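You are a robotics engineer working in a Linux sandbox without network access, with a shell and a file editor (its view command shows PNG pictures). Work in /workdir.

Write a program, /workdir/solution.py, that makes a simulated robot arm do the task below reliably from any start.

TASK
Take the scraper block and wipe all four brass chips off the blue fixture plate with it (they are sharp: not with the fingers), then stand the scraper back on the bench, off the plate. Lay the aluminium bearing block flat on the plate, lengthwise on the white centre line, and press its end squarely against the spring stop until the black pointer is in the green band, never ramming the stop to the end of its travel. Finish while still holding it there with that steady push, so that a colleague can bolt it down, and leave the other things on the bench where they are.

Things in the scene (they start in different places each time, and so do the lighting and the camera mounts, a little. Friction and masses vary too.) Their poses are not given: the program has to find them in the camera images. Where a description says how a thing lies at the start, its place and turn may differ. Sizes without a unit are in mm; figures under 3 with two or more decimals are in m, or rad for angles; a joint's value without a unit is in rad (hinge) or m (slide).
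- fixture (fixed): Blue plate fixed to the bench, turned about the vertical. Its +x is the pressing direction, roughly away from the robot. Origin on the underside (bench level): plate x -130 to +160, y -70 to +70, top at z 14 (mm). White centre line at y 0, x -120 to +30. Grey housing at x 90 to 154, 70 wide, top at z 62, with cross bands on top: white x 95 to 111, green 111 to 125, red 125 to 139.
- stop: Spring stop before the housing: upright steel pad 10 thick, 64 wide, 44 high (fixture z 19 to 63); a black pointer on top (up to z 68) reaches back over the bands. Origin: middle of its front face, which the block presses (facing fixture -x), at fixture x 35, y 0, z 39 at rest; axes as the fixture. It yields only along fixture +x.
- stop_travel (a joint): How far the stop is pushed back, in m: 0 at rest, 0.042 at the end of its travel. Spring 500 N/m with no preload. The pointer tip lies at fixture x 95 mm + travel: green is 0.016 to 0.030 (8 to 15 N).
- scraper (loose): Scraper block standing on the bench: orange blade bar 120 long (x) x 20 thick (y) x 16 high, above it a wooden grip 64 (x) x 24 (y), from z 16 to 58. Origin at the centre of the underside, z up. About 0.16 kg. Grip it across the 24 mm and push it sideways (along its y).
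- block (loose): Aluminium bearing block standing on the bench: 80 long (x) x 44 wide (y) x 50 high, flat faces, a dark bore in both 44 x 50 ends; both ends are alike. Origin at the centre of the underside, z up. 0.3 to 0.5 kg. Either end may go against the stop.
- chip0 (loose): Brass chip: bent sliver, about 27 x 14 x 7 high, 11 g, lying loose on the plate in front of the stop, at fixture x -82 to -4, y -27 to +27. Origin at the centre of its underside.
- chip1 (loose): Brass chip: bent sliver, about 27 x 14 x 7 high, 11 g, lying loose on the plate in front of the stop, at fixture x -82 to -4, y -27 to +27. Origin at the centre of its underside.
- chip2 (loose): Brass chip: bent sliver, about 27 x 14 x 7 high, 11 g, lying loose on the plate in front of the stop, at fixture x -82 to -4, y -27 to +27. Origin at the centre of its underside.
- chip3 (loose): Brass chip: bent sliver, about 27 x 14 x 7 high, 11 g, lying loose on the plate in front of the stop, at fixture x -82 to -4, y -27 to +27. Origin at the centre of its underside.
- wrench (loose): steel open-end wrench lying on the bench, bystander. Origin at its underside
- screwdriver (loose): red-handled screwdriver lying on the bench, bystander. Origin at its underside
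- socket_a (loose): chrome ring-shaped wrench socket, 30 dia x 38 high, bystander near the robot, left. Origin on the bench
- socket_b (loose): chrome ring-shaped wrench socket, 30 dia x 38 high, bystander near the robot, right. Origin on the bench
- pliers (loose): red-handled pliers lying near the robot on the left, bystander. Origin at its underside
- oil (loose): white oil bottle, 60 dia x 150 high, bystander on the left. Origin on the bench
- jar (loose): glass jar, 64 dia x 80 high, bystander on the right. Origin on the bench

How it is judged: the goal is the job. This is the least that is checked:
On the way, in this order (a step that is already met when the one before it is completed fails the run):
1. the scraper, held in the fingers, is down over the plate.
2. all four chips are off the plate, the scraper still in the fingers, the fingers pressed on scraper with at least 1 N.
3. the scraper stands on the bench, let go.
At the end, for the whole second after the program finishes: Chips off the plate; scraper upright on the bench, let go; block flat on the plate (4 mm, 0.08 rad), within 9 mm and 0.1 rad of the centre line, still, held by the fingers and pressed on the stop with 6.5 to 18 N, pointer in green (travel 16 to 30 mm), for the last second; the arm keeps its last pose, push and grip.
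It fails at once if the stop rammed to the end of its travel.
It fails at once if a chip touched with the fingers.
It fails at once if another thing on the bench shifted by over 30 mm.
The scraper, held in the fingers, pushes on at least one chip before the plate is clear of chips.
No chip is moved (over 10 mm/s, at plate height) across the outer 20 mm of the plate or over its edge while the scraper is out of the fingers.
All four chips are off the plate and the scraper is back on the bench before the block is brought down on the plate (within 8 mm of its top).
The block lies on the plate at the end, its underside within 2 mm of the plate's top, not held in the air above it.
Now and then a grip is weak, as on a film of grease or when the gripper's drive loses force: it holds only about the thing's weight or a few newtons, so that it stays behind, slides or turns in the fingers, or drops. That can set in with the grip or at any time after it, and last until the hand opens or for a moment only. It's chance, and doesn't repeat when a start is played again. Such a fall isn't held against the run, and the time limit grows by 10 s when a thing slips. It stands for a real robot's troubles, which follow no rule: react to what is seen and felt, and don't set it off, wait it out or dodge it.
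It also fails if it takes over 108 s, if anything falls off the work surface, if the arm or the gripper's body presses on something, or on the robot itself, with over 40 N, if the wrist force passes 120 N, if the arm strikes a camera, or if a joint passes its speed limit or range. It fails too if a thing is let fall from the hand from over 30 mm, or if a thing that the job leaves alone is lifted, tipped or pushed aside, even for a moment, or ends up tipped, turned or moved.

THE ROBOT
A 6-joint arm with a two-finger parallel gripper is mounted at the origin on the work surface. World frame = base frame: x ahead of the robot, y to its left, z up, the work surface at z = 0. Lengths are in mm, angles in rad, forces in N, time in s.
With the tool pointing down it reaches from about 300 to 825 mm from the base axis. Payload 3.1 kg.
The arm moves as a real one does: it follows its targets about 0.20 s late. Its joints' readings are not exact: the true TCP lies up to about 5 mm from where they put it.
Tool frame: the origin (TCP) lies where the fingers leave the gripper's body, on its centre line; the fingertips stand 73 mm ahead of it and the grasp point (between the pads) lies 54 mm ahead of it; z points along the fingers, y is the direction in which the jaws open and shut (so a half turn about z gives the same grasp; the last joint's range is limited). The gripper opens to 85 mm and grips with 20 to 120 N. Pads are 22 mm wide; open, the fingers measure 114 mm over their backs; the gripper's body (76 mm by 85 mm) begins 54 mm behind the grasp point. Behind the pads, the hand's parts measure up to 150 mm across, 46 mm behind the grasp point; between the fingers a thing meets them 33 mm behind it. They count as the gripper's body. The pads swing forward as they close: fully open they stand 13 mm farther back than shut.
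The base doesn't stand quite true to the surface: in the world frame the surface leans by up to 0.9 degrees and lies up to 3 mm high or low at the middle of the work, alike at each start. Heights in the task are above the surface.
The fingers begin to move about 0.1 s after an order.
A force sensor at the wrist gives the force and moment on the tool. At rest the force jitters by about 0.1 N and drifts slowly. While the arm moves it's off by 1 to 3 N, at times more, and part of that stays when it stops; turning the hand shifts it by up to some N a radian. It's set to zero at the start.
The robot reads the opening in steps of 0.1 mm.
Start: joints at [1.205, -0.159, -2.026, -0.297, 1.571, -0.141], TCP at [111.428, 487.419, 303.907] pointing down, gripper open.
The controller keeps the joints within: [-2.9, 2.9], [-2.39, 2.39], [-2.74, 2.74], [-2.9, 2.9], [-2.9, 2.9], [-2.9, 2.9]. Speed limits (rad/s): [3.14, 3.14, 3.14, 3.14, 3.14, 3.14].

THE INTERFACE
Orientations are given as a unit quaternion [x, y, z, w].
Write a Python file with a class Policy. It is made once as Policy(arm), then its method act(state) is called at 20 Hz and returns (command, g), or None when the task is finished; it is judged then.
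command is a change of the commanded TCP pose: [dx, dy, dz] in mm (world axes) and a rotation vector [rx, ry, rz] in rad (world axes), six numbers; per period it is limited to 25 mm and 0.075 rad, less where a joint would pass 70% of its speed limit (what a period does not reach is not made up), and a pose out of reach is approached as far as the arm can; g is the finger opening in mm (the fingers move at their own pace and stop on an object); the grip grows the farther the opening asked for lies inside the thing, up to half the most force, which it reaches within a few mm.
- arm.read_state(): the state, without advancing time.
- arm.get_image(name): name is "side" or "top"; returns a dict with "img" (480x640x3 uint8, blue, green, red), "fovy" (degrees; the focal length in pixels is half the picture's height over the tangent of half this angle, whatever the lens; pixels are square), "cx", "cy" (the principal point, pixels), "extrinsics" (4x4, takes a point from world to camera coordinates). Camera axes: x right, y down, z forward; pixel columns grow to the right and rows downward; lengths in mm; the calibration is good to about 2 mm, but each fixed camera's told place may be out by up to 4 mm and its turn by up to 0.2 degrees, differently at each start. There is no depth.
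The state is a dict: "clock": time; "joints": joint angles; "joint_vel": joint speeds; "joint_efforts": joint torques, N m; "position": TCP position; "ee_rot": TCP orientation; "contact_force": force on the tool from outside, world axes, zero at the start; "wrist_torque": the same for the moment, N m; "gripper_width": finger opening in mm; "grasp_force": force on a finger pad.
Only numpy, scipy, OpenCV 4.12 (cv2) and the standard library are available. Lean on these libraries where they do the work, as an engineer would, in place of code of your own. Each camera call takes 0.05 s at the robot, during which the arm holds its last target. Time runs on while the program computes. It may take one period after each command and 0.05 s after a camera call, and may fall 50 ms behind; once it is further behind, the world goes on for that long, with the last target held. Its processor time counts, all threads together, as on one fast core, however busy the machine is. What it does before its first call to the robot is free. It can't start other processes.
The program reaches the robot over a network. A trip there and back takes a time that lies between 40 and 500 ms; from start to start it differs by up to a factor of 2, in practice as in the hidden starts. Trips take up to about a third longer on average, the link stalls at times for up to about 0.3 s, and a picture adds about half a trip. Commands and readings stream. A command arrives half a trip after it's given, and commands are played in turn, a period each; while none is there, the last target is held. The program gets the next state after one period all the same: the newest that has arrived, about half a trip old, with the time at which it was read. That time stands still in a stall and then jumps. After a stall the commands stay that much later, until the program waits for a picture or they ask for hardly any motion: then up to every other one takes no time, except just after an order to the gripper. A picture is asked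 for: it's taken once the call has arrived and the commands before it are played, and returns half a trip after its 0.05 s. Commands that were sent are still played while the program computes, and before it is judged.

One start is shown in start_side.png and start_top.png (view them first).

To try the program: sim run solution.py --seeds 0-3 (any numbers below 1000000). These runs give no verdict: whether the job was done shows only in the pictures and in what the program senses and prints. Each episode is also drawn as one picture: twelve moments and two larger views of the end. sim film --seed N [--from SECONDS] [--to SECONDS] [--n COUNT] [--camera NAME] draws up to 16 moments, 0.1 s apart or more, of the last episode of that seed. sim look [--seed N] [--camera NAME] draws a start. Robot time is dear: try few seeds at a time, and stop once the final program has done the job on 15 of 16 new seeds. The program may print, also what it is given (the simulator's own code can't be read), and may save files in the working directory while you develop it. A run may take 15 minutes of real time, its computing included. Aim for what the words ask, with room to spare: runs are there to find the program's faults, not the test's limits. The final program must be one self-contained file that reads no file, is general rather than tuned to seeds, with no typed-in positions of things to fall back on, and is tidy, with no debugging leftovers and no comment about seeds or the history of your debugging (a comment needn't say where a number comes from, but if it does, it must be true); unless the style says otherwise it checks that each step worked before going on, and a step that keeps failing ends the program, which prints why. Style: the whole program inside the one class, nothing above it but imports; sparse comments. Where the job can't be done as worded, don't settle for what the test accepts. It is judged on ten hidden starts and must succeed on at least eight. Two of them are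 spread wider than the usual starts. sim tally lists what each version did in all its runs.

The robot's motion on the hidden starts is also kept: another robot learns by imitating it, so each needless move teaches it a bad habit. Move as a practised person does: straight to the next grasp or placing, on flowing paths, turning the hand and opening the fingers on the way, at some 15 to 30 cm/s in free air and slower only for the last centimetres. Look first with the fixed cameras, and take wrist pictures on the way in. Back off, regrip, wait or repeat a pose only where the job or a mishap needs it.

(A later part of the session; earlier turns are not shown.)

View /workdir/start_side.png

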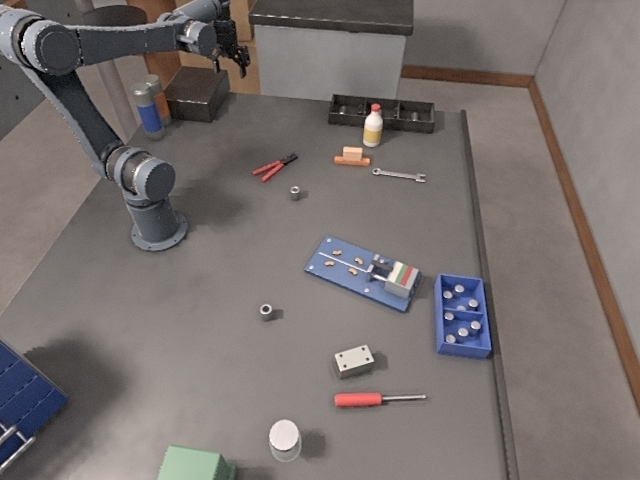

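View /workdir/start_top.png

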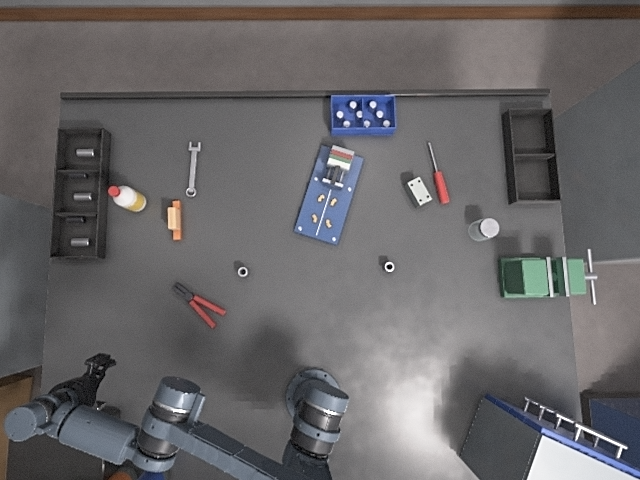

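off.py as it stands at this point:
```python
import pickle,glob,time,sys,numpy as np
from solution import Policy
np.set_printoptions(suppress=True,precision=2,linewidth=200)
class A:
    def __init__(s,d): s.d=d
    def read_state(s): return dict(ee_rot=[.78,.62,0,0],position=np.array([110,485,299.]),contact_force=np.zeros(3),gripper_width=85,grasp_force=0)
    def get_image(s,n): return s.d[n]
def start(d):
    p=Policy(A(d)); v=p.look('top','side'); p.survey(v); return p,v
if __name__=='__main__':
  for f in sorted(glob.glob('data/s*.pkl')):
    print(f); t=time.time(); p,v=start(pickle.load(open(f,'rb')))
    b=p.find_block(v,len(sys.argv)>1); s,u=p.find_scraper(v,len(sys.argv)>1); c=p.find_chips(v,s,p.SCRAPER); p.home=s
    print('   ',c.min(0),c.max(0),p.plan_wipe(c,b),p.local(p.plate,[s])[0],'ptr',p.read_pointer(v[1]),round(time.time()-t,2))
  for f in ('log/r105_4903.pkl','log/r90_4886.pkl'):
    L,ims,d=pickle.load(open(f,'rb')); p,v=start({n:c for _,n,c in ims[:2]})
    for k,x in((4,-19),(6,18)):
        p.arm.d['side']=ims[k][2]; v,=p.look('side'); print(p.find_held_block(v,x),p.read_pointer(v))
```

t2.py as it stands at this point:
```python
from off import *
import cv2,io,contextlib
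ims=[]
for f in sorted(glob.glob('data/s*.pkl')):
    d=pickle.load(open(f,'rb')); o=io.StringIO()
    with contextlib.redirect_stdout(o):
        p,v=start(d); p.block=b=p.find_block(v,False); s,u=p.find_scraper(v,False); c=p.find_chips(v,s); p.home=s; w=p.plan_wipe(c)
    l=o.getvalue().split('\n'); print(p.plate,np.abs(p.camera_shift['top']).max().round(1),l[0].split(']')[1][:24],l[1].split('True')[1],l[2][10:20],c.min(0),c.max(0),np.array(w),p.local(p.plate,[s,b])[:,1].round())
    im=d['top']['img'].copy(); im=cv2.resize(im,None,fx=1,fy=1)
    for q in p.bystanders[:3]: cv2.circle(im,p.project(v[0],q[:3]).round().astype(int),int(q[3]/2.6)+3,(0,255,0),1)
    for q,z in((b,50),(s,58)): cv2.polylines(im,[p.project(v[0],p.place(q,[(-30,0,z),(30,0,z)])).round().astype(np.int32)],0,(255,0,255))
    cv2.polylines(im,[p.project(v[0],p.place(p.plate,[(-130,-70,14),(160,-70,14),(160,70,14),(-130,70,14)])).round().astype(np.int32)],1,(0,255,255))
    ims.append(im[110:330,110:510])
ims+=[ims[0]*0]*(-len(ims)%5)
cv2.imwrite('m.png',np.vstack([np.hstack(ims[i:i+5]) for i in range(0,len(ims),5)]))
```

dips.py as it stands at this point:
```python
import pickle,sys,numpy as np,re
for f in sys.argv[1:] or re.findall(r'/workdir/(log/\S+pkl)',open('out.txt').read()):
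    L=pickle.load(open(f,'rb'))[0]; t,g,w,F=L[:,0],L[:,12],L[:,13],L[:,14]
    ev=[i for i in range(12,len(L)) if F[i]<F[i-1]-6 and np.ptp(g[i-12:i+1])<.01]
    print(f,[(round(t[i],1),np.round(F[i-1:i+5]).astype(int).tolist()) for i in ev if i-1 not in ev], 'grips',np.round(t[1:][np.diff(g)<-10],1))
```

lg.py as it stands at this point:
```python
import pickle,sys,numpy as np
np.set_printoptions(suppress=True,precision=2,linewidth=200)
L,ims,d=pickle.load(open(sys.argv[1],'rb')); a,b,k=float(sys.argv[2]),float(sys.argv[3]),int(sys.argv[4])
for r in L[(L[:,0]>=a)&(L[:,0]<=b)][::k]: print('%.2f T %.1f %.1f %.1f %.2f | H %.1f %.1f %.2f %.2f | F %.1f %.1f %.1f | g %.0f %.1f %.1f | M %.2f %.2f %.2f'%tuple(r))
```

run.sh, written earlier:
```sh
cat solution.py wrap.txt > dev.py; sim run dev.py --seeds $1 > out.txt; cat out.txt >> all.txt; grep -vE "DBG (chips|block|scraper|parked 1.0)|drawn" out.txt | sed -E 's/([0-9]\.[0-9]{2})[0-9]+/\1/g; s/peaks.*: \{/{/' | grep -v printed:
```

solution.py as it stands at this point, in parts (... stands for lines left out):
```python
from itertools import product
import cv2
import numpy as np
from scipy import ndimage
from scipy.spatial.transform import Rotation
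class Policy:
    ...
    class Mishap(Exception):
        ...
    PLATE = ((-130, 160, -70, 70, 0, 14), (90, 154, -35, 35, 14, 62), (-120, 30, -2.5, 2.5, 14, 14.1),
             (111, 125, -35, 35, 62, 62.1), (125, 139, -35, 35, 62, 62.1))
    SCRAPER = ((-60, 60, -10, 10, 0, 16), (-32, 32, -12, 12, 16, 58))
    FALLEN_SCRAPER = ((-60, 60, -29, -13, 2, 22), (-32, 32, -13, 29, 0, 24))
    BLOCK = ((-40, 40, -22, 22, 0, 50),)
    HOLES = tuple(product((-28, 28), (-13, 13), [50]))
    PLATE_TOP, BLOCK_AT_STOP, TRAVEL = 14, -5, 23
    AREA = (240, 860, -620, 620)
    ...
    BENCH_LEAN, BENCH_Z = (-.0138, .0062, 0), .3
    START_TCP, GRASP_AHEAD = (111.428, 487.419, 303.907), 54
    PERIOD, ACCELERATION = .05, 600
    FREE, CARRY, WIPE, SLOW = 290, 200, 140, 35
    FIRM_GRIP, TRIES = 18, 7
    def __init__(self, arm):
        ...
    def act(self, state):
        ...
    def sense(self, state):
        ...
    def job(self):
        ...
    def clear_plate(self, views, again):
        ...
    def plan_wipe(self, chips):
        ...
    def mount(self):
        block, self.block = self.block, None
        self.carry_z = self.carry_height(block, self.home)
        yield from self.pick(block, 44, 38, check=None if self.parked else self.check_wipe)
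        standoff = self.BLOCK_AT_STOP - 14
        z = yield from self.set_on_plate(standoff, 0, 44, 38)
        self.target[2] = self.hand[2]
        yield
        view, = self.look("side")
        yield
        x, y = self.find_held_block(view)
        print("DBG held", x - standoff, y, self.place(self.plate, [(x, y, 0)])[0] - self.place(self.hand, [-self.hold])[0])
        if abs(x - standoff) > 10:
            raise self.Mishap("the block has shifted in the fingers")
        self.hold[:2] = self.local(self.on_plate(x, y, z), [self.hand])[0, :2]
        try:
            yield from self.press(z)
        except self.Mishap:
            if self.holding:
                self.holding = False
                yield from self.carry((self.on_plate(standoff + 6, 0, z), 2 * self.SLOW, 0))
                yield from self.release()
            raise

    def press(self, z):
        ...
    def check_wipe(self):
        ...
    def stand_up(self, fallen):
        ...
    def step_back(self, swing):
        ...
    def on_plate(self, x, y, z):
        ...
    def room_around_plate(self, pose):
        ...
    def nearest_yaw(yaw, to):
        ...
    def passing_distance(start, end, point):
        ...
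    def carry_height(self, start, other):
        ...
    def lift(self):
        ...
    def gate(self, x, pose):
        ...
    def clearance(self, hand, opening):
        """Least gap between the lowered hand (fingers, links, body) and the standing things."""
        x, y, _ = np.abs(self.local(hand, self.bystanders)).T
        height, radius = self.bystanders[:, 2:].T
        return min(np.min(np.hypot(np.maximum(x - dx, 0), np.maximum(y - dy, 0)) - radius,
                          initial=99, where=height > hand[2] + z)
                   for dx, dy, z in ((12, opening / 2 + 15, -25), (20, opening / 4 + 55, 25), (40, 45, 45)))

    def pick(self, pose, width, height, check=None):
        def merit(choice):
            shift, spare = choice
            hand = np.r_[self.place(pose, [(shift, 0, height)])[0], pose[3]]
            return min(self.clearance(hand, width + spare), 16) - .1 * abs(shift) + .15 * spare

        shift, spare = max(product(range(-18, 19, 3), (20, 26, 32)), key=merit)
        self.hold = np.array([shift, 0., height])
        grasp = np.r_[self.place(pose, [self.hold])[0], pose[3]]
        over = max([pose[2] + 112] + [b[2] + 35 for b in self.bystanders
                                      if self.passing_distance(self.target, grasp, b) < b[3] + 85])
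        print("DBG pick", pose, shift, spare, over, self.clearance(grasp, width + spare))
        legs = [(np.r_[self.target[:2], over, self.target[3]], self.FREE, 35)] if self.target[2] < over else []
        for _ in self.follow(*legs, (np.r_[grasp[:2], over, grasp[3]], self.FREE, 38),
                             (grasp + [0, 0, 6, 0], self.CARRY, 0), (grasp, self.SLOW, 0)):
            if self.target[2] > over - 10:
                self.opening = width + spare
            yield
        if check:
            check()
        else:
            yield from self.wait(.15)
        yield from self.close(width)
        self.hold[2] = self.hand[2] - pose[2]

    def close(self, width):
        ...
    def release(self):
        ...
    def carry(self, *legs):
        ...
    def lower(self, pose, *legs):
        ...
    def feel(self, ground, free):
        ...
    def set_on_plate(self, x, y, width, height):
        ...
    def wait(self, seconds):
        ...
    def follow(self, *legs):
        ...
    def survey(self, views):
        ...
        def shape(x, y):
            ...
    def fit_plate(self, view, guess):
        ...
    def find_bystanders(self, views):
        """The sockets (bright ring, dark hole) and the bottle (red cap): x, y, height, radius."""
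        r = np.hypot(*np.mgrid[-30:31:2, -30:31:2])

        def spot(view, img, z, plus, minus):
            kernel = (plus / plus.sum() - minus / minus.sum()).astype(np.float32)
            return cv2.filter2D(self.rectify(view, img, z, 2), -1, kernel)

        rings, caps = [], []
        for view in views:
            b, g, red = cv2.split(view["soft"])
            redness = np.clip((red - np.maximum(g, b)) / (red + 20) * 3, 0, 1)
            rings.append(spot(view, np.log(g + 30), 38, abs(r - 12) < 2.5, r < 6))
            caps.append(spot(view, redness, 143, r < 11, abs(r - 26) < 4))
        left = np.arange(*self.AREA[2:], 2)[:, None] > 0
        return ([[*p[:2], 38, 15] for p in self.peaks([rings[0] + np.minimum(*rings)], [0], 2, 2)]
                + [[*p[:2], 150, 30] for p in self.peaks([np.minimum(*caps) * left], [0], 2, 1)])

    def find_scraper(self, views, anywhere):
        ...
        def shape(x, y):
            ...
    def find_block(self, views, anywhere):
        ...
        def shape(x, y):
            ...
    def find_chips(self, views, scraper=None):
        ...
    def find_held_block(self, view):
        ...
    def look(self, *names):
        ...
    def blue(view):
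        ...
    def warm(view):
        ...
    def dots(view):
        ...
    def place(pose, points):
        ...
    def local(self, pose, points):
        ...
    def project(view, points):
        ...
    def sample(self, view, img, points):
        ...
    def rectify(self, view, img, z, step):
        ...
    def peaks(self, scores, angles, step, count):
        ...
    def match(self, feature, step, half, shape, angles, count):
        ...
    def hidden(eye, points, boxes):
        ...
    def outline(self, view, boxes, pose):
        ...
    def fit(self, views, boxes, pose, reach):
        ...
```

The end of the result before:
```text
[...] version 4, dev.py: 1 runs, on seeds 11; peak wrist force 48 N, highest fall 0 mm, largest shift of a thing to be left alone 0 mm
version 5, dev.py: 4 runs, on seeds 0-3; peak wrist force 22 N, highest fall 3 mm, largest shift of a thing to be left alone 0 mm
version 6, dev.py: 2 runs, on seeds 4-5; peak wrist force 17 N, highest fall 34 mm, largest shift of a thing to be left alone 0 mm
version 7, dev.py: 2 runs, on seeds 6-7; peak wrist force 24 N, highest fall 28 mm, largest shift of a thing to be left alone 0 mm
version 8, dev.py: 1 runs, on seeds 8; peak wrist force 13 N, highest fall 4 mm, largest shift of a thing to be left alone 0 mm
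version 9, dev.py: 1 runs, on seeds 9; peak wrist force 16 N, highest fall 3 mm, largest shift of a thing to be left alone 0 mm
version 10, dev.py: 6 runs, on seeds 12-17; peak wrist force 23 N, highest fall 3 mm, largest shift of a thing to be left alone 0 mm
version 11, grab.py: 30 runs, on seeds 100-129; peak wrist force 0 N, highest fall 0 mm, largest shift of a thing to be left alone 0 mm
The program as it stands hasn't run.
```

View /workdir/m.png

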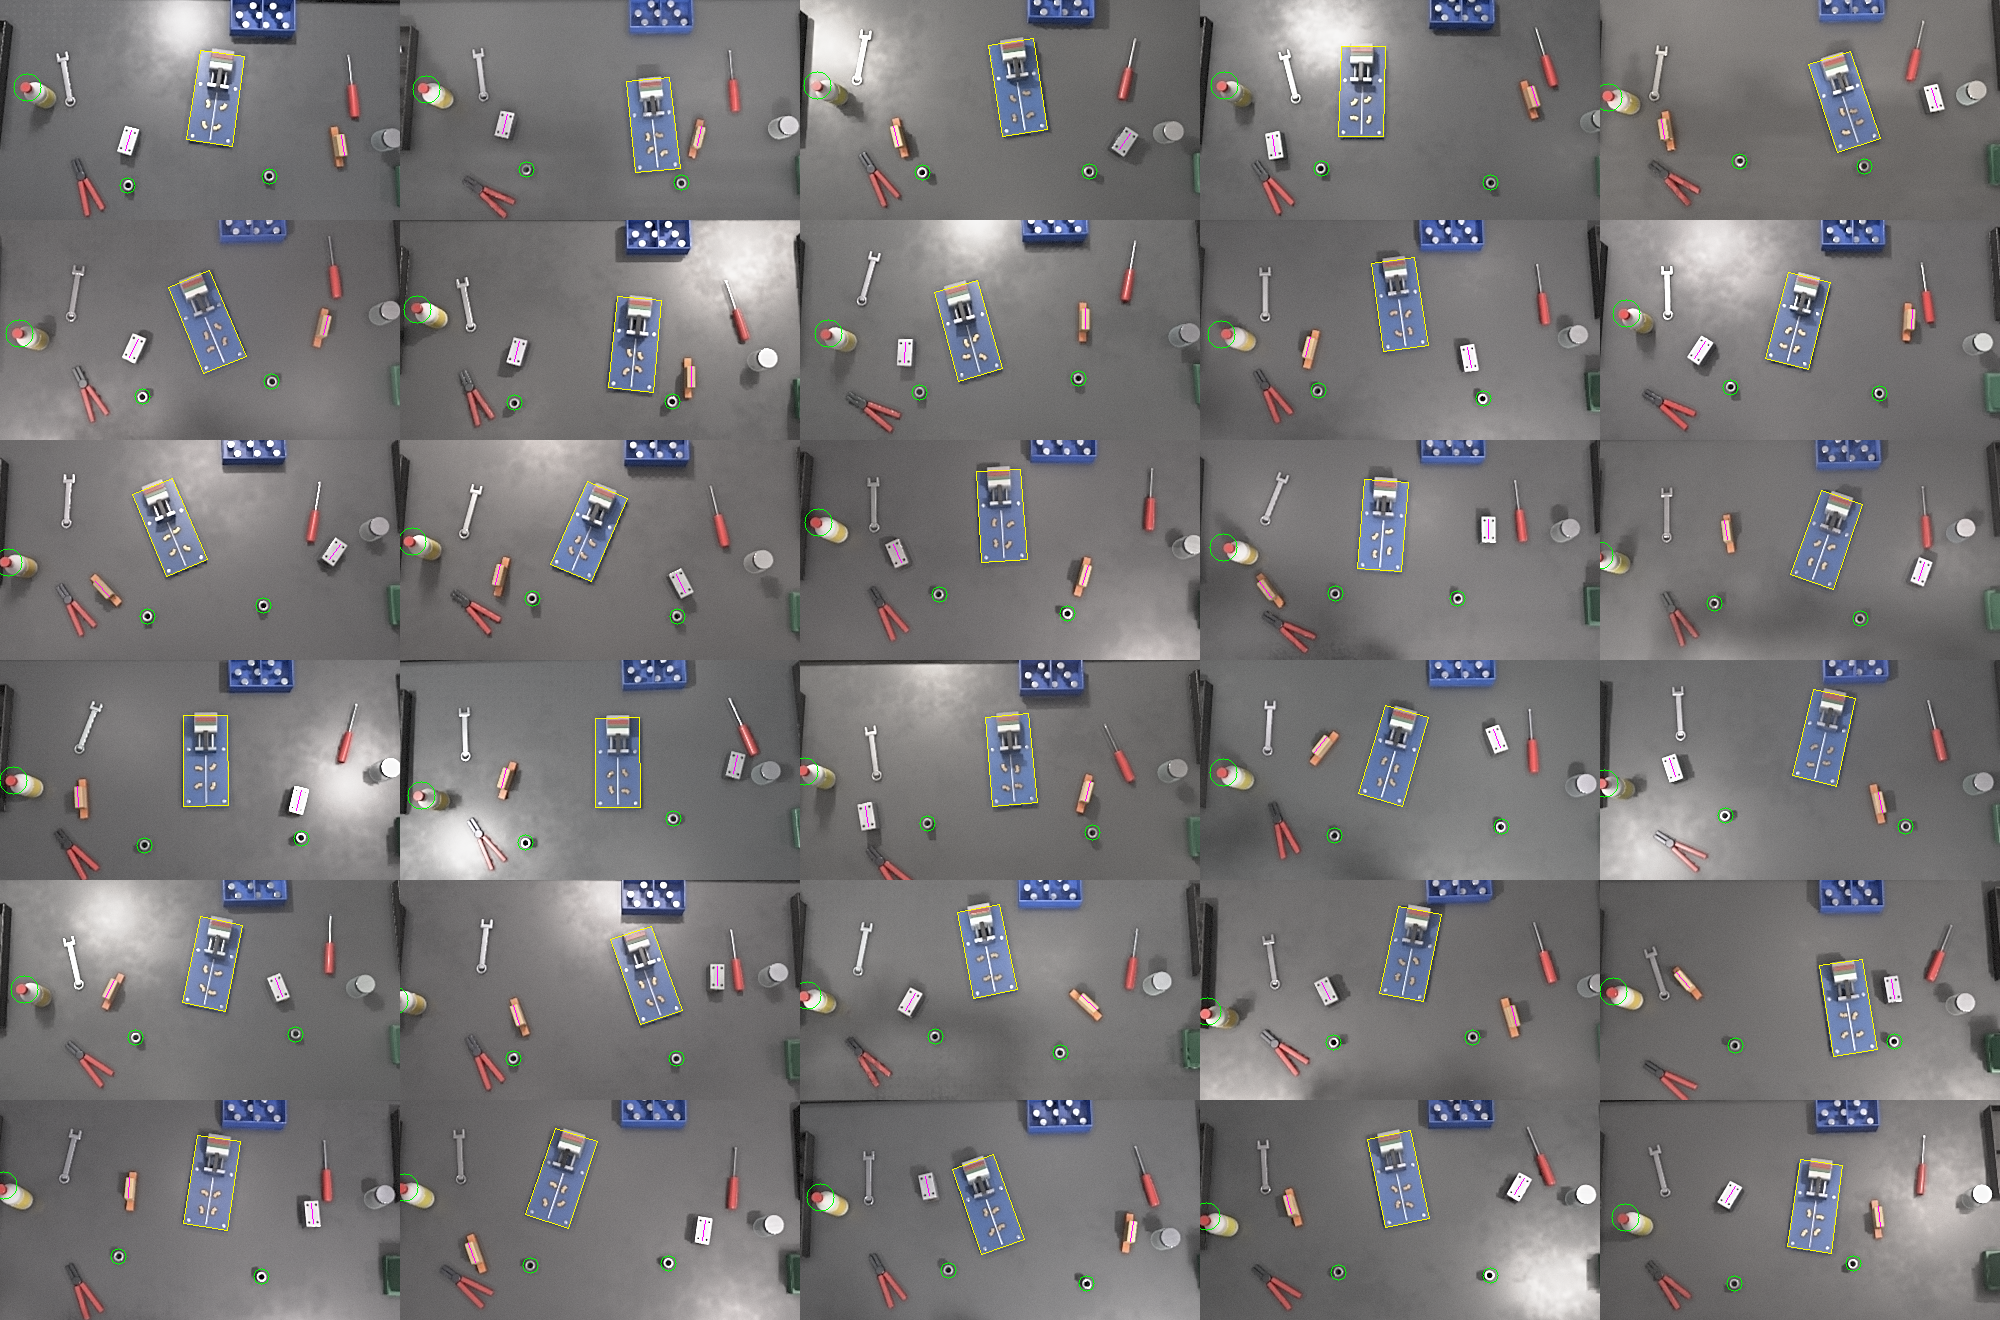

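```bash
cd /workdir; cat > j.py <<'E'
from off import *
import cv2,io,contextlib
r=np.hypot(*np.mgrid[-40:41:2,-40:41:2]); S={}; T=[]
for f in sorted(glob.glob('data/s*.pkl')+glob.glob('old/s*.pkl')):
    d=pickle.load(open(f,'rb'))
    with contextlib.redirect_stdout(io.StringIO()):
        p,v=start(d); b=p.find_block(v,False); s,u=p.find_scraper(v,False)
    G=[]
    for w in v:
        g=np.log(w['soft'][...,1]+30); G.append(np.sqrt(np.hypot(cv2.Sobel(g,-1,1,0),cv2.Sobel(g,-1,0,1))))
    right=np.arange(-620,620,2)[:,None]<-300
    for z in (76,80,84):
      for R in (26,28,30,32):
        k=((abs(r-R)<2)/(abs(r-R)<2).sum()-(r<R-8)/(r<R-8).sum()).astype(np.float32)
        m=[cv2.filter2D(p.rectify(w,g,z,2),-1,k) for w,g in zip(v,G)]; sc=(m[0]+m[1])*right; S.setdefault((z,R),[]).append(sc.max())
        if (z,R)==(80,28): j=p.peaks([sc],[0],2,2); q=[sc[int(a[1]+620)//2,int(a[0]-240)//2] for a in j]; j=j[0]
    o=b if b[1]<0 else s; l=p.local(o,[j])[0]; print(f,j[:2],np.array(q),'B' if o is b else 'S',l[:2].round() if np.hypot(*l[:2])<140 else '')
    i,k=int(j[0]-240)//2,int(j[1]+620)//2
    T.append(np.hstack([np.pad(p.rectify(w,w['img'],80,2),((30,30),(30,30),(0,0)))[k:k+60,i:i+60] for w in v]))
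print({k:round(np.mean(v),2) for k,v in S.items()})
cv2.imwrite('m.png',np.vstack([np.hstack(T[i:i+9]) for i in range(0,54,9)]).clip(0,255).astype(np.uint8))
E
python3 j.py
```

View /workdir/m.png

```text
data/s10138.pkl [ 478. -542.] [1.84 0.6 ] S 
data/s1041.pkl [ 486. -536.] [1.9  0.46] S 
data/s11322.pkl [ 458. -492.] [2.01 0.56] B [100. -93.]
data/s1437.pkl [ 506. -568.] [1.72 0.77] S 
data/s1583.pkl [ 556. -522.] [1.72 0.72] B [ -10. -120.]
data/s18465.pkl [ 558. -556.] [1.55 0.42] S 
data/s18906.pkl [ 456. -474.] [2.1  0.61] S 
data/s1921.pkl [ 488. -546.] [1.69 0.42] S 
data/s20683.pkl [ 510. -540.] [1.73 0.51] B 
data/s23160.pkl [ 490. -550.] [2.01 0.54] S 
data/s2325.pkl [ 576. -538.] [1.84 0.56] B 
data/s24503.pkl [ 490. -476.] [1.93 0.5 ] B 
data/s30731.pkl [ 530. -540.] [1.94 0.51] S 
data/s31602.pkl [ 574. -516.] [1.77 0.63] B 
data/s345.pkl [ 582. -512.] [2.02 0.68] B 
data/s35828.pkl [ 538. -542.] [1.93 0.62] B 
data/s36242.pkl [ 512. -498.] [1.98 0.72] B [  4. -96.]
data/s3711.pkl [ 540. -536.] [1.57 0.42] S 
data/s40376.pkl [ 480. -510.] [1.99 0.53] B 
data/s40923.pkl [ 460. -524.] [2.07 0.58] S 
data/s431.pkl [ 520. -488.] [2.07 0.54] B 
data/s44706.pkl [ 600. -540.] [2.02 0.54] B 
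data/s45796.pkl [ 542. -500.] [1.98 0.64] S 
data/s49129.pkl [ 514. -560.] [1.49 0.5 ] S 
data/s5000.pkl [ 494. -500.] [1.84 0.57] B 
data/s53562.pkl [ 580. -564.] [1.81 0.67] B 
data/s5660.pkl [ 480. -512.] [1.97 0.6 ] B 
data/s67805.pkl [ 444. -474.] [1.5  0.57] S [  -3. -107.]
data/s930.pkl [ 572. -522.] [2.22 0.63] B 
data/s9355.pkl [ 572. -566.] [1.75 0.54] S 
old/s00.pkl [ 508. -512.] [1.99 0.39] S 
old/s01.pkl [ 524. -518.] [1.97 0.48] S 
old/s02.pkl [ 574. -554.] [1.7  0.39] S 
old/s03.pkl [ 560. -560.] [1.48 0.45] S 
old/s04.pkl [ 542. -520.] [1.67 0.46] S 
old/s05.pkl [ 538. -536.] [1.58 0.52] B 
old/s06.pkl [ 524. -540.] [1.95 0.66] B 
old/s07.pkl [ 454. -536.] [1.82 0.47] S 
old/s08.pkl [ 554. -518.] [1.79 0.62] B 
old/s09.pkl [ 476. -482.] [1.93 0.44] B 
old/s10.pkl [ 560. -504.] [1.68 0.38] S 
old/s11.pkl [ 466. -520.] [1.75 0.61] B 
old/s12.pkl [ 482. -540.] [1.97 0.56] B 
old/s13.pkl [ 486. -550.] [1.4  0.71] S 
old/s14.pkl [ 508. -528.] [2.13 0.59] S [  70. -110.]
old/s15.pkl [ 544. -560.] [2.01 0.53] B 
old/s16.pkl [ 560. -508.] [1.61 0.53] B [103. -32.]
old/s17.pkl [ 514. -536.] [1.63 0.66] B 
old/s18.pkl [ 474. -512.] [2.05 0.8 ] S [ -52. -126.]
old/s19.pkl [ 454. -514.] [2.05 0.59] B 
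old/s20.pkl [ 516. -552.] [1.77 0.58] B 
old/s21.pkl [ 506. -504.] [1.94 0.72] B 
old/s22.pkl [ 490. -568.] [1.33 0.57] B 
old/s23.pkl [ 562. -554.] [1.95 0.54] S 
{(76, 26): np.float32(1.44), (76, 28): np.float32(1.8), (76, 30): np.float32(1.64), (76, 32): np.float32(1.18), (80, 26): np.float32(1.47), (80, 28): np.float32(1.84), (80, 30): np.float32(1.58), (80, 32): np.float32(1.1), (84, 26): np.float32(1.42), (84, 28): np.float32(1.68), (84, 30): np.float32(1.43), (84, 32): np.float32(1.0)}
```

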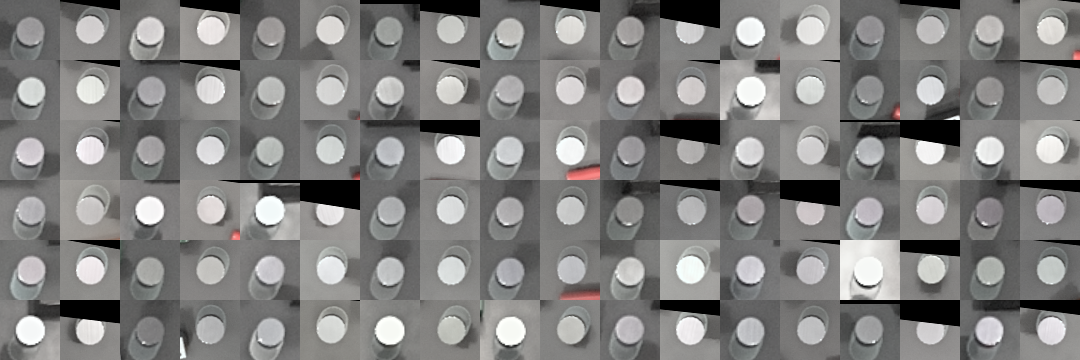

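```bash
cd /workdir; python3 - <<'E'
s=open('solution.py').read()
def rep(a,b):
    global s
    assert s.count(a)==1,a; s=s.replace(a,b)
rep('''"""The sockets (bright ring, dark hole) and the bottle (red cap): x, y, height, radius."""''','''"""The sockets (ring and hole), the bottle (red cap) and the jar (rim of the lid): x, y, height, radius."""''')
rep("rings, caps = [], []","rings, caps, lids = [], [], []")
rep('''            rings.append(spot(view, np.log(g + 30), 38,''','''            light = np.log(g + 30)
            edges = np.sqrt(np.hypot(cv2.Sobel(light, -1, 1, 0), cv2.Sobel(light, -1, 0, 1)))
            lids.append(spot(view, edges, 80, abs(r - 28) < 2, r < 20))
            rings.append(spot(view, light, 38,''')
rep('''* left], [0], 2, 1)])''','''* left], [0], 2, 1)]
                + [[*p[:2], 80, 32] for p in self.peaks([sum(lids) * ~left], [0], 2, 1)])''')
rep('''(fingers, links, body)''','''(fingers, their joints, links, body)''')
rep('''((12, opening / 2 + 15, -25), (20, opening / 4 + 55, 25), (40, 45, 45)))''','''((12, opening / 2 + 15, -25), (18, opening / 2 + 33, 22), (20, 70, 60), (40, 45, 45)))''')
rep('''        legs = [(np.r_[self.target[:2], over, self.target[3]], self.FREE, 35)] if self.target[2] < over else []
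        for _ in self.follow(*legs, (np.r_[grasp[:2], over, grasp[3]], self.FREE, 38),
                             (grasp + [0, 0, 6, 0], self.CARRY, 0), (grasp, self.SLOW, 0)):
''','''        careful = 6 if self.clearance(grasp, width + spare) > 12 else 24
        legs = [(np.r_[self.target[:2], over, self.target[3]], self.FREE, 35)] if self.target[2] < over else []
        for _ in self.follow(*legs, (np.r_[grasp[:2], over, grasp[3]], self.FREE, 38),
                             (grasp + [0, 0, careful, 0], self.CARRY, 0), (grasp, self.SLOW, 0)):
''')
rep("self.pick(block, 44, 38,","self.pick(block, 44, 40,"); rep("0, 44, 38)","0, 44, 40)")
open('solution.py','w').write(s)
E
ls -tr data | awk '{print 99+NR, $1}' | grep -E "36242|s1041|s5000|s44706|s23160|s31602|67805"; python3 t2.py >/dev/null; python3 - <<'E'
import glob,pickle,cv2,subprocess,numpy as np,os
fs=sorted(glob.glob('data/s*.pkl'),key=os.path.getmtime)
for want in ('36242','s1041','s5000','s23160','s31602'):
    i=[k for k,f in enumerate(fs) if want in f][0]; im=pickle.load(open(fs[i],'rb'))['top']['img']
    for sd in (100+i,100+(i^1)):
        p=subprocess.run(['sim','look','--seed',str(sd),'--camera','top'],capture_output=True,text=True).stdout.split()[-1]
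        a=cv2.imread(p); print(want,sd,a.shape,np.abs(cv2.resize(a,(640,480)).astype(int)-im).mean().round(1))
E
```

```text
106 s36242.pkl
110 s5000.pkl
113 s1041.pkl
123 s23160.pkl
127 s44706.pkl
128 s31602.pkl
129 s67805.pkl
36242 106 (480, 640, 3) 3.3
36242 107 (480, 640, 3) 38.2
s1041 113 (480, 640, 3) 3.0
s1041 112 (480, 640, 3) 22.3
s5000 110 (480, 640, 3) 29.8
s5000 111 (480, 640, 3) 2.9
s23160 123 (480, 640, 3) 3.3
s23160 122 (480, 640, 3) 18.6
s31602 128 (480, 640, 3) 2.9
s31602 129 (480, 640, 3) 22.6
```

```bash
cd /workdir; for s in 106 113 111 123 128; do sh run.sh $s | grep -v "^1 run"; python3 dips.py; done; sim tally | tail -3
```

```text
seed 106: ran (27.18 s, 0.45 s of it while the program computed)
  {'wrist_N': 18.23, 'joint_speed': 0.19}
    DBG pick [518.62 302.5    0.    -0.28] 0 32 112.0 99.0
    DBG touch 10 0.20 4.69 48.89
    DBG touch 5 -0.04 3.03 46.70
    DBG pick [ 537.42 -405.71    0.     -0.31] 0 20 115.0 -1.33
    DBG touch 11 0.56 3.19 46.32
    DBG holes 45.13 7.15
    DBG held -0.76 -3.10 [ -2.04  -1.44 -14.51]
    DBG holes 40.30 5.67
    DBG end 26.58 0.34 16.08 12.13 [[-2.92 -0.66 -2.48]] 0.06 47.40
    DBG holes 37.90 5.69
    DBG end 26.41 0.36 11.02 13.20 [[ 0.5  -0.29 -2.52]] 0.06 47.58
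    Done: the block is held against the stop, pointer in the green.
    /workdir/log/r145_4847.pkl
log/r145_4847.pkl [] grips [ 4.4 17.7]
seed 113: ran (34.27 s, 0.65 s of it while the program computed)
  {'wrist_N': 14.69, 'joint_speed': 0.27}
    DBG pick [ 456.38 -274.12    0.     -0.27] 0 32 112.0 71.52
    DBG touch 9 2.72 12.73 46.41
    The grip has given way: gripping again.
    DBG touch 3 -0.07 3.68 47.37
    DBG pick [498.04 319.42   0.    -0.22] 0 32 112.0 99.0
    Mishap: the thing has left the fingers
    DBG pick [495.42 320.     0.    -0.21] 0 32 112.0 99.0
    DBG touch 12 0.37 5.47 46.44
    DBG holes 41.28 7.92
    DBG held 0.90 -1.10 [ -0.45  -0.54 -14.34]
    DBG holes 39.22 6.92
    DBG end 25.50 2.30 13.86 7.79 [[-3.   -1.27 -2.13]] 0.38 46.74
    Done: the block is held against the stop, pointer in the green.
    /workdir/log/r186_4946.pkl
log/r186_4946.pkl [(np.float64(6.9), [47, 23, 15, 14, 45, 45]), (np.float64(18.8), [46, 28, 24, 24, 23, 23]), (np.float64(19.3), [16, 0, 0, 0, 0, 0])] grips [ 5.4  9.  17.6 25.5]
seed 111: ran (33.07 s, 0.68 s of it while the program computed)
  {'wrist_N': 18.03, 'joint_speed': 0.19}
    DBG pick [580.   353.75   0.     0.7 ] 0 32 112.0 69.93
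    DBG touch 12 0.17 3.16 47.02
    DBG touch 2 -0.01 3.30 48.03
    DBG pick [ 543.71 -289.17    0.      0.12] 0 32 112.0 37.07
    Mishap: the thing has left the fingers
    DBG pick [ 540.88 -291.42    0.      0.13] 0 32 112.0 38.94
    DBG touch 8 0.27 3.51 46.54
    DBG holes 42.78 7.76
    DBG held 1.19 -4.86 [  0.93  -3.41 -14.23]
    DBG holes 38.19 7.60
    DBG end 22.44 4.35 14.55 14.34 [[-4.56 -0.29 -2.22]] 0.45 47.69
    Done: the block is held against the stop, pointer in the green.
    /workdir/log/r59_4944.pkl
log/r59_4944.pkl [(np.float64(19.9), [33, 26, 0, 0, 0, 0])] grips [ 3.9 18.3 26.1]
seed 123: ran (26.07 s, 0.39 s of it while the program computed)
  {'wrist_N': 18.92, 'joint_speed': 0.26}
    DBG pick [ 566.25 -341.62    0.     -0.1 ] 0 32 112.0 99.0
    DBG touch 9 0.45 3.33 47.20
    DBG touch 5 -0.05 3.12 47.96
    DBG pick [470.33 306.83   0.    -0.56] 0 32 112.0 77.98
    DBG touch 9 0.27 4.73 46.56
    DBG holes 34.08 6.89
    DBG held 2.19 5.41 [  2.22   4.59 -14.25]
    DBG holes 32.96 7.67
    DBG end 22.04 2.22 15.67 14.46 [[-4.93  5.48 -2.32]] -0.28 47.83
    Done: the block is held against the stop, pointer in the green.
    /workdir/log/r78_4850.pkl
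log/r78_4850.pkl [] grips [ 5.6 18.1]
seed 128: ran (25.28 s, 0.37 s of it while the program computed)
  {'wrist_N': 16.94, 'joint_speed': 0.18}
    DBG pick [390.62 401.25   0.     0.66] 0 32 112.0 75.20
    DBG touch 9 0.57 4.49 47.04
    DBG touch 2 0.04 4.16 47.27
    DBG pick [ 575.71 -275.46    0.     -0.02] 0 32 112.0 99.0
    DBG touch 9 0.25 3.39 46.85
    DBG holes 24.79 7.65
    DBG held 0.25 0.05 [ -0.96   0.57 -14.18]
    DBG holes 21.43 6.78
    DBG end 24.10 2.54 14.71 11.10 [[-3.39  3.4  -2.45]] -0.17 47.63
    Done: the block is held against the stop, pointer in the green.
    /workdir/log/r96_4654.pkl
log/r96_4654.pkl [] grips [ 3.4 16.9]
version 11, grab.py: 30 runs, on seeds 100-129; peak wrist force 0 N, highest fall 0 mm, largest shift of a thing to be left alone 0 mm
version 12, dev.py: 5 runs, on seeds 106,111,113,123,128; peak wrist force 19 N, highest fall 3 mm, largest shift of a thing to be left alone 0 mm
The program as it stands hasn't run.
```

```bash
cd /workdir; python3 lg.py log/r59_4944.pkl 18.5 20.2 2; echo;  python3 lg.py log/r186_4946.pkl 17.9 19.6 2; echo; python3 lg.py log/r315_4881.pkl 15.5 19 2 | awk '$18>0'
```

```text
18.73 T 543.7 -289.2 40.0 0.12 | H 544.0 -289.9 42.04 0.12 | F -1.1 -2.3 -0.0 | g 42 76.0 0.0 | M 0.04 -0.02 -0.00
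18.83 T 543.7 -289.2 40.0 0.12 | H 544.0 -289.6 41.08 0.12 | F -1.1 -1.9 0.1 | g 42 76.0 0.0 | M 0.04 -0.02 0.00
18.93 T 543.7 -289.2 40.0 0.12 | H 543.9 -289.5 40.61 0.12 | F -1.1 -2.1 0.3 | g 42 76.0 0.0 | M 0.05 -0.01 0.00
19.03 T 543.7 -289.2 40.0 0.12 | H 543.8 -289.4 40.39 0.12 | F -1.1 -2.3 0.3 | g 42 70.3 0.0 | M 0.04 -0.01 0.00
19.13 T 543.7 -289.2 40.0 0.12 | H 543.8 -289.3 40.20 0.12 | F -1.1 -2.1 0.3 | g 42 55.9 0.0 | M 0.03 -0.02 -0.00
19.23 T 543.7 -289.2 40.8 0.12 | H 545.1 -287.6 40.53 0.12 | F -0.8 -2.9 -2.3 | g 42 43.3 43.0 | M -0.03 -0.04 0.02
19.33 T 543.7 -289.2 46.8 0.12 | H 545.1 -287.7 40.50 0.12 | F -1.3 -0.9 3.0 | g 42 43.3 46.1 | M 0.23 0.04 -0.01
19.43 T 543.7 -289.2 58.8 0.12 | H 545.1 -287.7 40.50 0.12 | F -1.1 -1.9 1.4 | g 42 43.3 45.9 | M 0.08 -0.03 -0.00
19.53 T 543.7 -289.2 73.9 0.12 | H 545.1 -287.7 40.49 0.12 | F -1.3 -1.7 2.2 | g 42 43.3 45.9 | M 0.10 0.00 0.01
19.63 T 542.3 -288.7 83.5 0.12 | H 545.0 -287.7 40.47 0.12 | F -0.1 -1.4 1.8 | g 42 43.3 45.9 | M 0.27 -0.23 -0.03
19.73 T 536.7 -286.8 88.0 0.12 | H 542.6 -287.2 40.87 0.12 | F -1.3 -1.9 -5.1 | g 42 43.3 45.7 | M 0.06 -0.04 0.00
19.82 T 525.5 -283.1 88.5 0.12 | H 541.2 -287.5 49.50 0.12 | F -1.6 -2.5 -3.7 | g 42 43.2 38.8 | M -0.03 -0.05 0.01
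19.93 T 508.6 -277.5 88.5 0.12 | H 540.3 -287.3 62.76 0.12 | F -0.8 -2.5 -2.2 | g 42 42.9 25.8 | M -0.01 -0.02 -0.00
20.03 T 508.6 -277.5 91.5 0.12 | H 540.6 -287.7 75.91 0.12 | F -0.2 -1.9 0.1 | g 42 42.4 0.0 | M 0.06 -0.03 0.00
20.13 T 508.6 -277.5 100.5 0.12 | H 539.0 -288.5 87.12 0.12 | F -0.4 -2.4 1.8 | g 42 42.4 0.0 | M -0.00 -0.08 0.02

18.02 T 498.0 319.4 40.0 -0.22 | H 497.0 321.8 41.71 -0.22 | F 1.0 -3.4 -0.0 | g 42 76.0 0.0 | M -0.01 -0.01 0.10
18.12 T 498.0 319.4 40.0 -0.22 | H 497.5 320.8 40.93 -0.22 | F 1.0 -3.5 0.1 | g 42 76.0 0.0 | M -0.01 -0.00 0.10
18.23 T 498.0 319.4 40.0 -0.22 | H 498.2 319.6 40.47 -0.22 | F 0.9 -3.2 0.0 | g 42 76.0 0.0 | M -0.00 0.00 0.10
18.32 T 498.0 319.4 40.0 -0.22 | H 498.7 318.6 40.29 -0.22 | F 1.0 -3.2 0.4 | g 42 70.3 0.0 | M 0.00 0.01 0.10
18.42 T 498.0 319.4 40.0 -0.22 | H 499.3 317.6 40.13 -0.22 | F 0.9 -3.3 0.1 | g 42 55.9 0.0 | M 0.00 -0.00 0.11
18.52 T 498.0 319.4 40.8 -0.22 | H 500.5 316.0 40.40 -0.22 | F 2.4 -2.5 -1.2 | g 42 43.3 45.3 | M 0.11 -0.24 0.11
18.62 T 498.0 319.4 46.8 -0.22 | H 500.5 315.9 40.35 -0.22 | F 0.8 -3.0 1.6 | g 42 43.3 46.4 | M -0.09 0.05 0.08
18.72 T 498.0 319.4 58.8 -0.22 | H 500.5 315.9 40.34 -0.22 | F 1.8 -3.7 1.4 | g 42 43.3 45.9 | M 0.02 -0.12 0.10
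18.82 T 498.0 319.4 73.9 -0.22 | H 500.0 316.3 40.24 -0.22 | F 1.8 -4.3 0.4 | g 42 43.5 27.5 | M -0.11 -0.14 0.10
18.91 T 497.9 317.9 83.5 -0.22 | H 499.5 317.2 40.21 -0.22 | F 1.2 -3.9 0.6 | g 42 43.7 23.5 | M -0.02 -0.09 0.09
19.02 T 497.2 312.2 87.9 -0.21 | H 497.2 317.2 41.33 -0.22 | F 1.2 -3.1 -3.1 | g 42 43.7 22.5 | M 0.05 -0.03 0.11
19.12 T 495.9 300.6 88.4 -0.20 | H 496.0 317.4 50.54 -0.22 | F 1.1 -3.7 -2.0 | g 42 43.7 16.5 | M 0.01 -0.02 0.10
19.21 T 494.0 283.3 88.4 -0.19 | H 495.1 317.5 60.27 -0.22 | F 0.7 -3.1 -1.9 | g 42 43.4 15.6 | M 0.05 -0.02 0.09
19.32 T 494.0 283.3 91.4 -0.19 | H 494.6 318.6 72.92 -0.22 | F 0.6 -3.4 0.4 | g 42 42.4 0.0 | M 0.05 0.00 0.11
19.43 T 494.0 283.3 100.4 -0.19 | H 495.4 317.5 83.70 -0.21 | F 0.8 -2.5 -0.5 | g 42 42.4 0.0 | M 0.05 -0.02 0.10
19.51 T 493.8 283.4 115.3 -0.19 | H 494.5 313.5 88.87 -0.19 | F 0.7 -2.0 0.5 | g 42 42.4 0.0 | M 0.06 0.00 0.11

15.53 T 374.8 -262.8 51.2 -0.38 | H 374.9 -231.9 110.15 -0.37 | F -1.1 7.6 1.5 | g 76 76.0 0.0 | M -0.03 -0.00 -0.06
15.62 T 374.8 -262.8 43.8 -0.38 | H 373.1 -246.2 105.77 -0.38 | F -0.4 7.8 1.3 | g 76 76.0 0.0 | M -0.02 -0.00 -0.06
15.72 T 374.8 -262.8 40.3 -0.38 | H 372.0 -255.8 97.36 -0.39 | F -0.4 7.0 1.0 | g 76 76.0 0.0 | M -0.02 0.00 -0.07
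15.82 T 374.8 -262.8 38.0 -0.38 | H 372.8 -262.3 85.66 -0.39 | F -1.2 6.8 0.5 | g 76 76.0 0.0 | M -0.00 0.01 -0.07
16.37 T 374.8 -262.8 38.0 -0.38 | H 373.2 -266.2 40.65 -0.39 | F -0.6 7.7 -0.0 | g 42 76.0 0.0 | M 0.00 0.02 -0.06
16.47 T 374.8 -262.8 38.0 -0.38 | H 373.6 -265.2 39.31 -0.39 | F -0.8 8.0 -0.0 | g 42 76.0 0.0 | M 0.01 -0.01 -0.06
16.57 T 374.8 -262.8 38.0 -0.38 | H 374.1 -264.2 38.62 -0.38 | F -0.8 7.6 0.1 | g 42 76.0 0.0 | M 0.01 -0.01 -0.07
16.68 T 374.8 -262.8 38.0 -0.38 | H 374.4 -263.6 38.32 -0.38 | F -0.8 7.7 0.3 | g 42 75.4 0.0 | M 0.01 -0.00 -0.06
16.77 T 374.8 -262.8 38.0 -0.38 | H 374.6 -263.3 38.14 -0.38 | F -0.8 7.9 0.2 | g 42 62.0 0.0 | M 0.02 -0.00 -0.05
16.88 T 374.8 -262.8 38.0 -0.38 | H 375.2 -262.6 38.19 -0.38 | F -0.1 8.0 0.3 | g 42 47.1 0.0 | M 0.03 -0.05 -0.06
16.97 T 374.8 -262.8 41.0 -0.38 | H 375.4 -262.6 38.41 -0.38 | F -0.7 7.6 3.6 | g 42 43.3 47.8 | M 0.06 -0.01 -0.08
17.06 T 374.8 -262.8 50.0 -0.38 | H 375.4 -262.6 38.41 -0.38 | F -1.0 7.9 3.0 | g 42 43.3 47.8 | M 0.18 0.02 -0.05
17.18 T 374.8 -262.8 64.8 -0.38 | H 375.4 -262.6 38.41 -0.38 | F -0.6 7.8 2.2 | g 42 43.3 47.7 | M 0.15 -0.04 -0.07
17.27 T 374.9 -262.7 77.5 -0.38 | H 375.4 -262.5 38.32 -0.38 | F -0.1 7.5 0.8 | g 42 43.7 25.0 | M 0.03 -0.17 -0.08
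17.38 T 376.7 -260.2 84.2 -0.37 | H 375.1 -262.4 38.35 -0.38 | F 0.4 7.4 -1.0 | g 42 43.7 24.3 | M 0.00 -0.19 -0.07
17.48 T 380.8 -254.2 86.5 -0.35 | H 373.5 -261.6 41.48 -0.38 | F -0.7 6.5 -2.8 | g 42 43.7 21.7 | M -0.05 -0.01 -0.06
17.57 T 387.8 -244.1 86.5 -0.32 | H 372.1 -260.7 50.16 -0.38 | F -1.3 7.0 -1.6 | g 42 43.7 16.1 | M -0.06 -0.01 -0.06
17.60 T 397.0 -230.7 86.5 -0.27 | H 371.7 -260.4 52.69 -0.38 | F -1.6 7.3 -1.7 | g 42 43.7 14.7 | M -0.03 0.01 -0.07
17.77 T 401.7 -223.9 87.3 -0.25 | H 373.2 -259.2 71.63 -0.37 | F -0.2 8.2 0.6 | g 42 42.4 0.0 | M 0.01 -0.03 -0.06
17.88 T 401.7 -223.9 93.2 -0.25 | H 375.7 -256.4 78.19 -0.36 | F -1.0 8.6 -0.3 | g 42 42.4 0.0 | M 0.02 -0.01 -0.05
17.98 T 401.7 -223.9 105.2 -0.25 | H 378.6 -253.9 82.16 -0.35 | F -0.9 6.9 -0.1 | g 42 42.4 0.0 | M -0.03 0.02 -0.06
18.06 T 402.2 -222.7 121.9 -0.25 | H 382.6 -249.2 83.88 -0.34 | F -0.7 7.2 0.2 | g 42 42.4 0.0 | M -0.03 0.02 -0.07
18.18 T 404.3 -217.1 135.1 -0.24 | H 391.2 -238.0 85.34 -0.30 | F -0.7 7.7 0.7 | g 42 42.4 0.0 | M 0.02 -0.01 -0.05
18.27 T 408.1 -206.9 144.7 -0.24 | H 397.8 -228.5 86.44 -0.27 | F -0.5 7.7 -0.1 | g 42 42.4 0.0 | M 0.03 -0.03 -0.07
18.38 T 414.2 -190.8 151.4 -0.22 | H 401.6 -222.1 89.95 -0.25 | F -0.3 8.8 -0.0 | g 42 42.4 0.0 | M 0.12 -0.06 -0.06
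18.48 T 422.4 -169.2 158.9 -0.21 | H 401.7 -222.7 98.53 -0.25 | F -1.4 6.7 -0.5 | g 42 42.4 0.0 | M 0.02 -0.01 -0.07
18.57 T 431.9 -143.9 167.6 -0.18 | H 401.2 -224.4 111.39 -0.25 | F -0.6 7.1 0.4 | g 42 42.4 0.0 | M 0.01 0.01 -0.06
18.66 T 441.5 -118.5 176.4 -0.16 | H 402.3 -222.4 122.83 -0.25 | F 0.1 7.4 -0.2 | g 42 42.4 0.0 | M 0.02 -0.04 -0.05
18.77 T 450.6 -94.5 184.7 -0.14 | H 405.1 -215.2 135.57 -0.24 | F -0.9 6.0 0.1 | g 42 42.4 0.0 | M -0.02 0.02 -0.07
18.87 T 457.7 -75.6 191.2 -0.13 | H 409.6 -203.3 144.61 -0.23 | F -1.1 6.2 0.4 | g 42 42.4 0.0 | M -0.03 0.01 -0.05
18.98 T 462.9 -61.9 196.0 -0.12 | H 416.7 -184.6 153.08 -0.22 | F -1.8 6.6 0.1 | g 42 42.4 0.0 | M -0.01 0.00 -0.07
```

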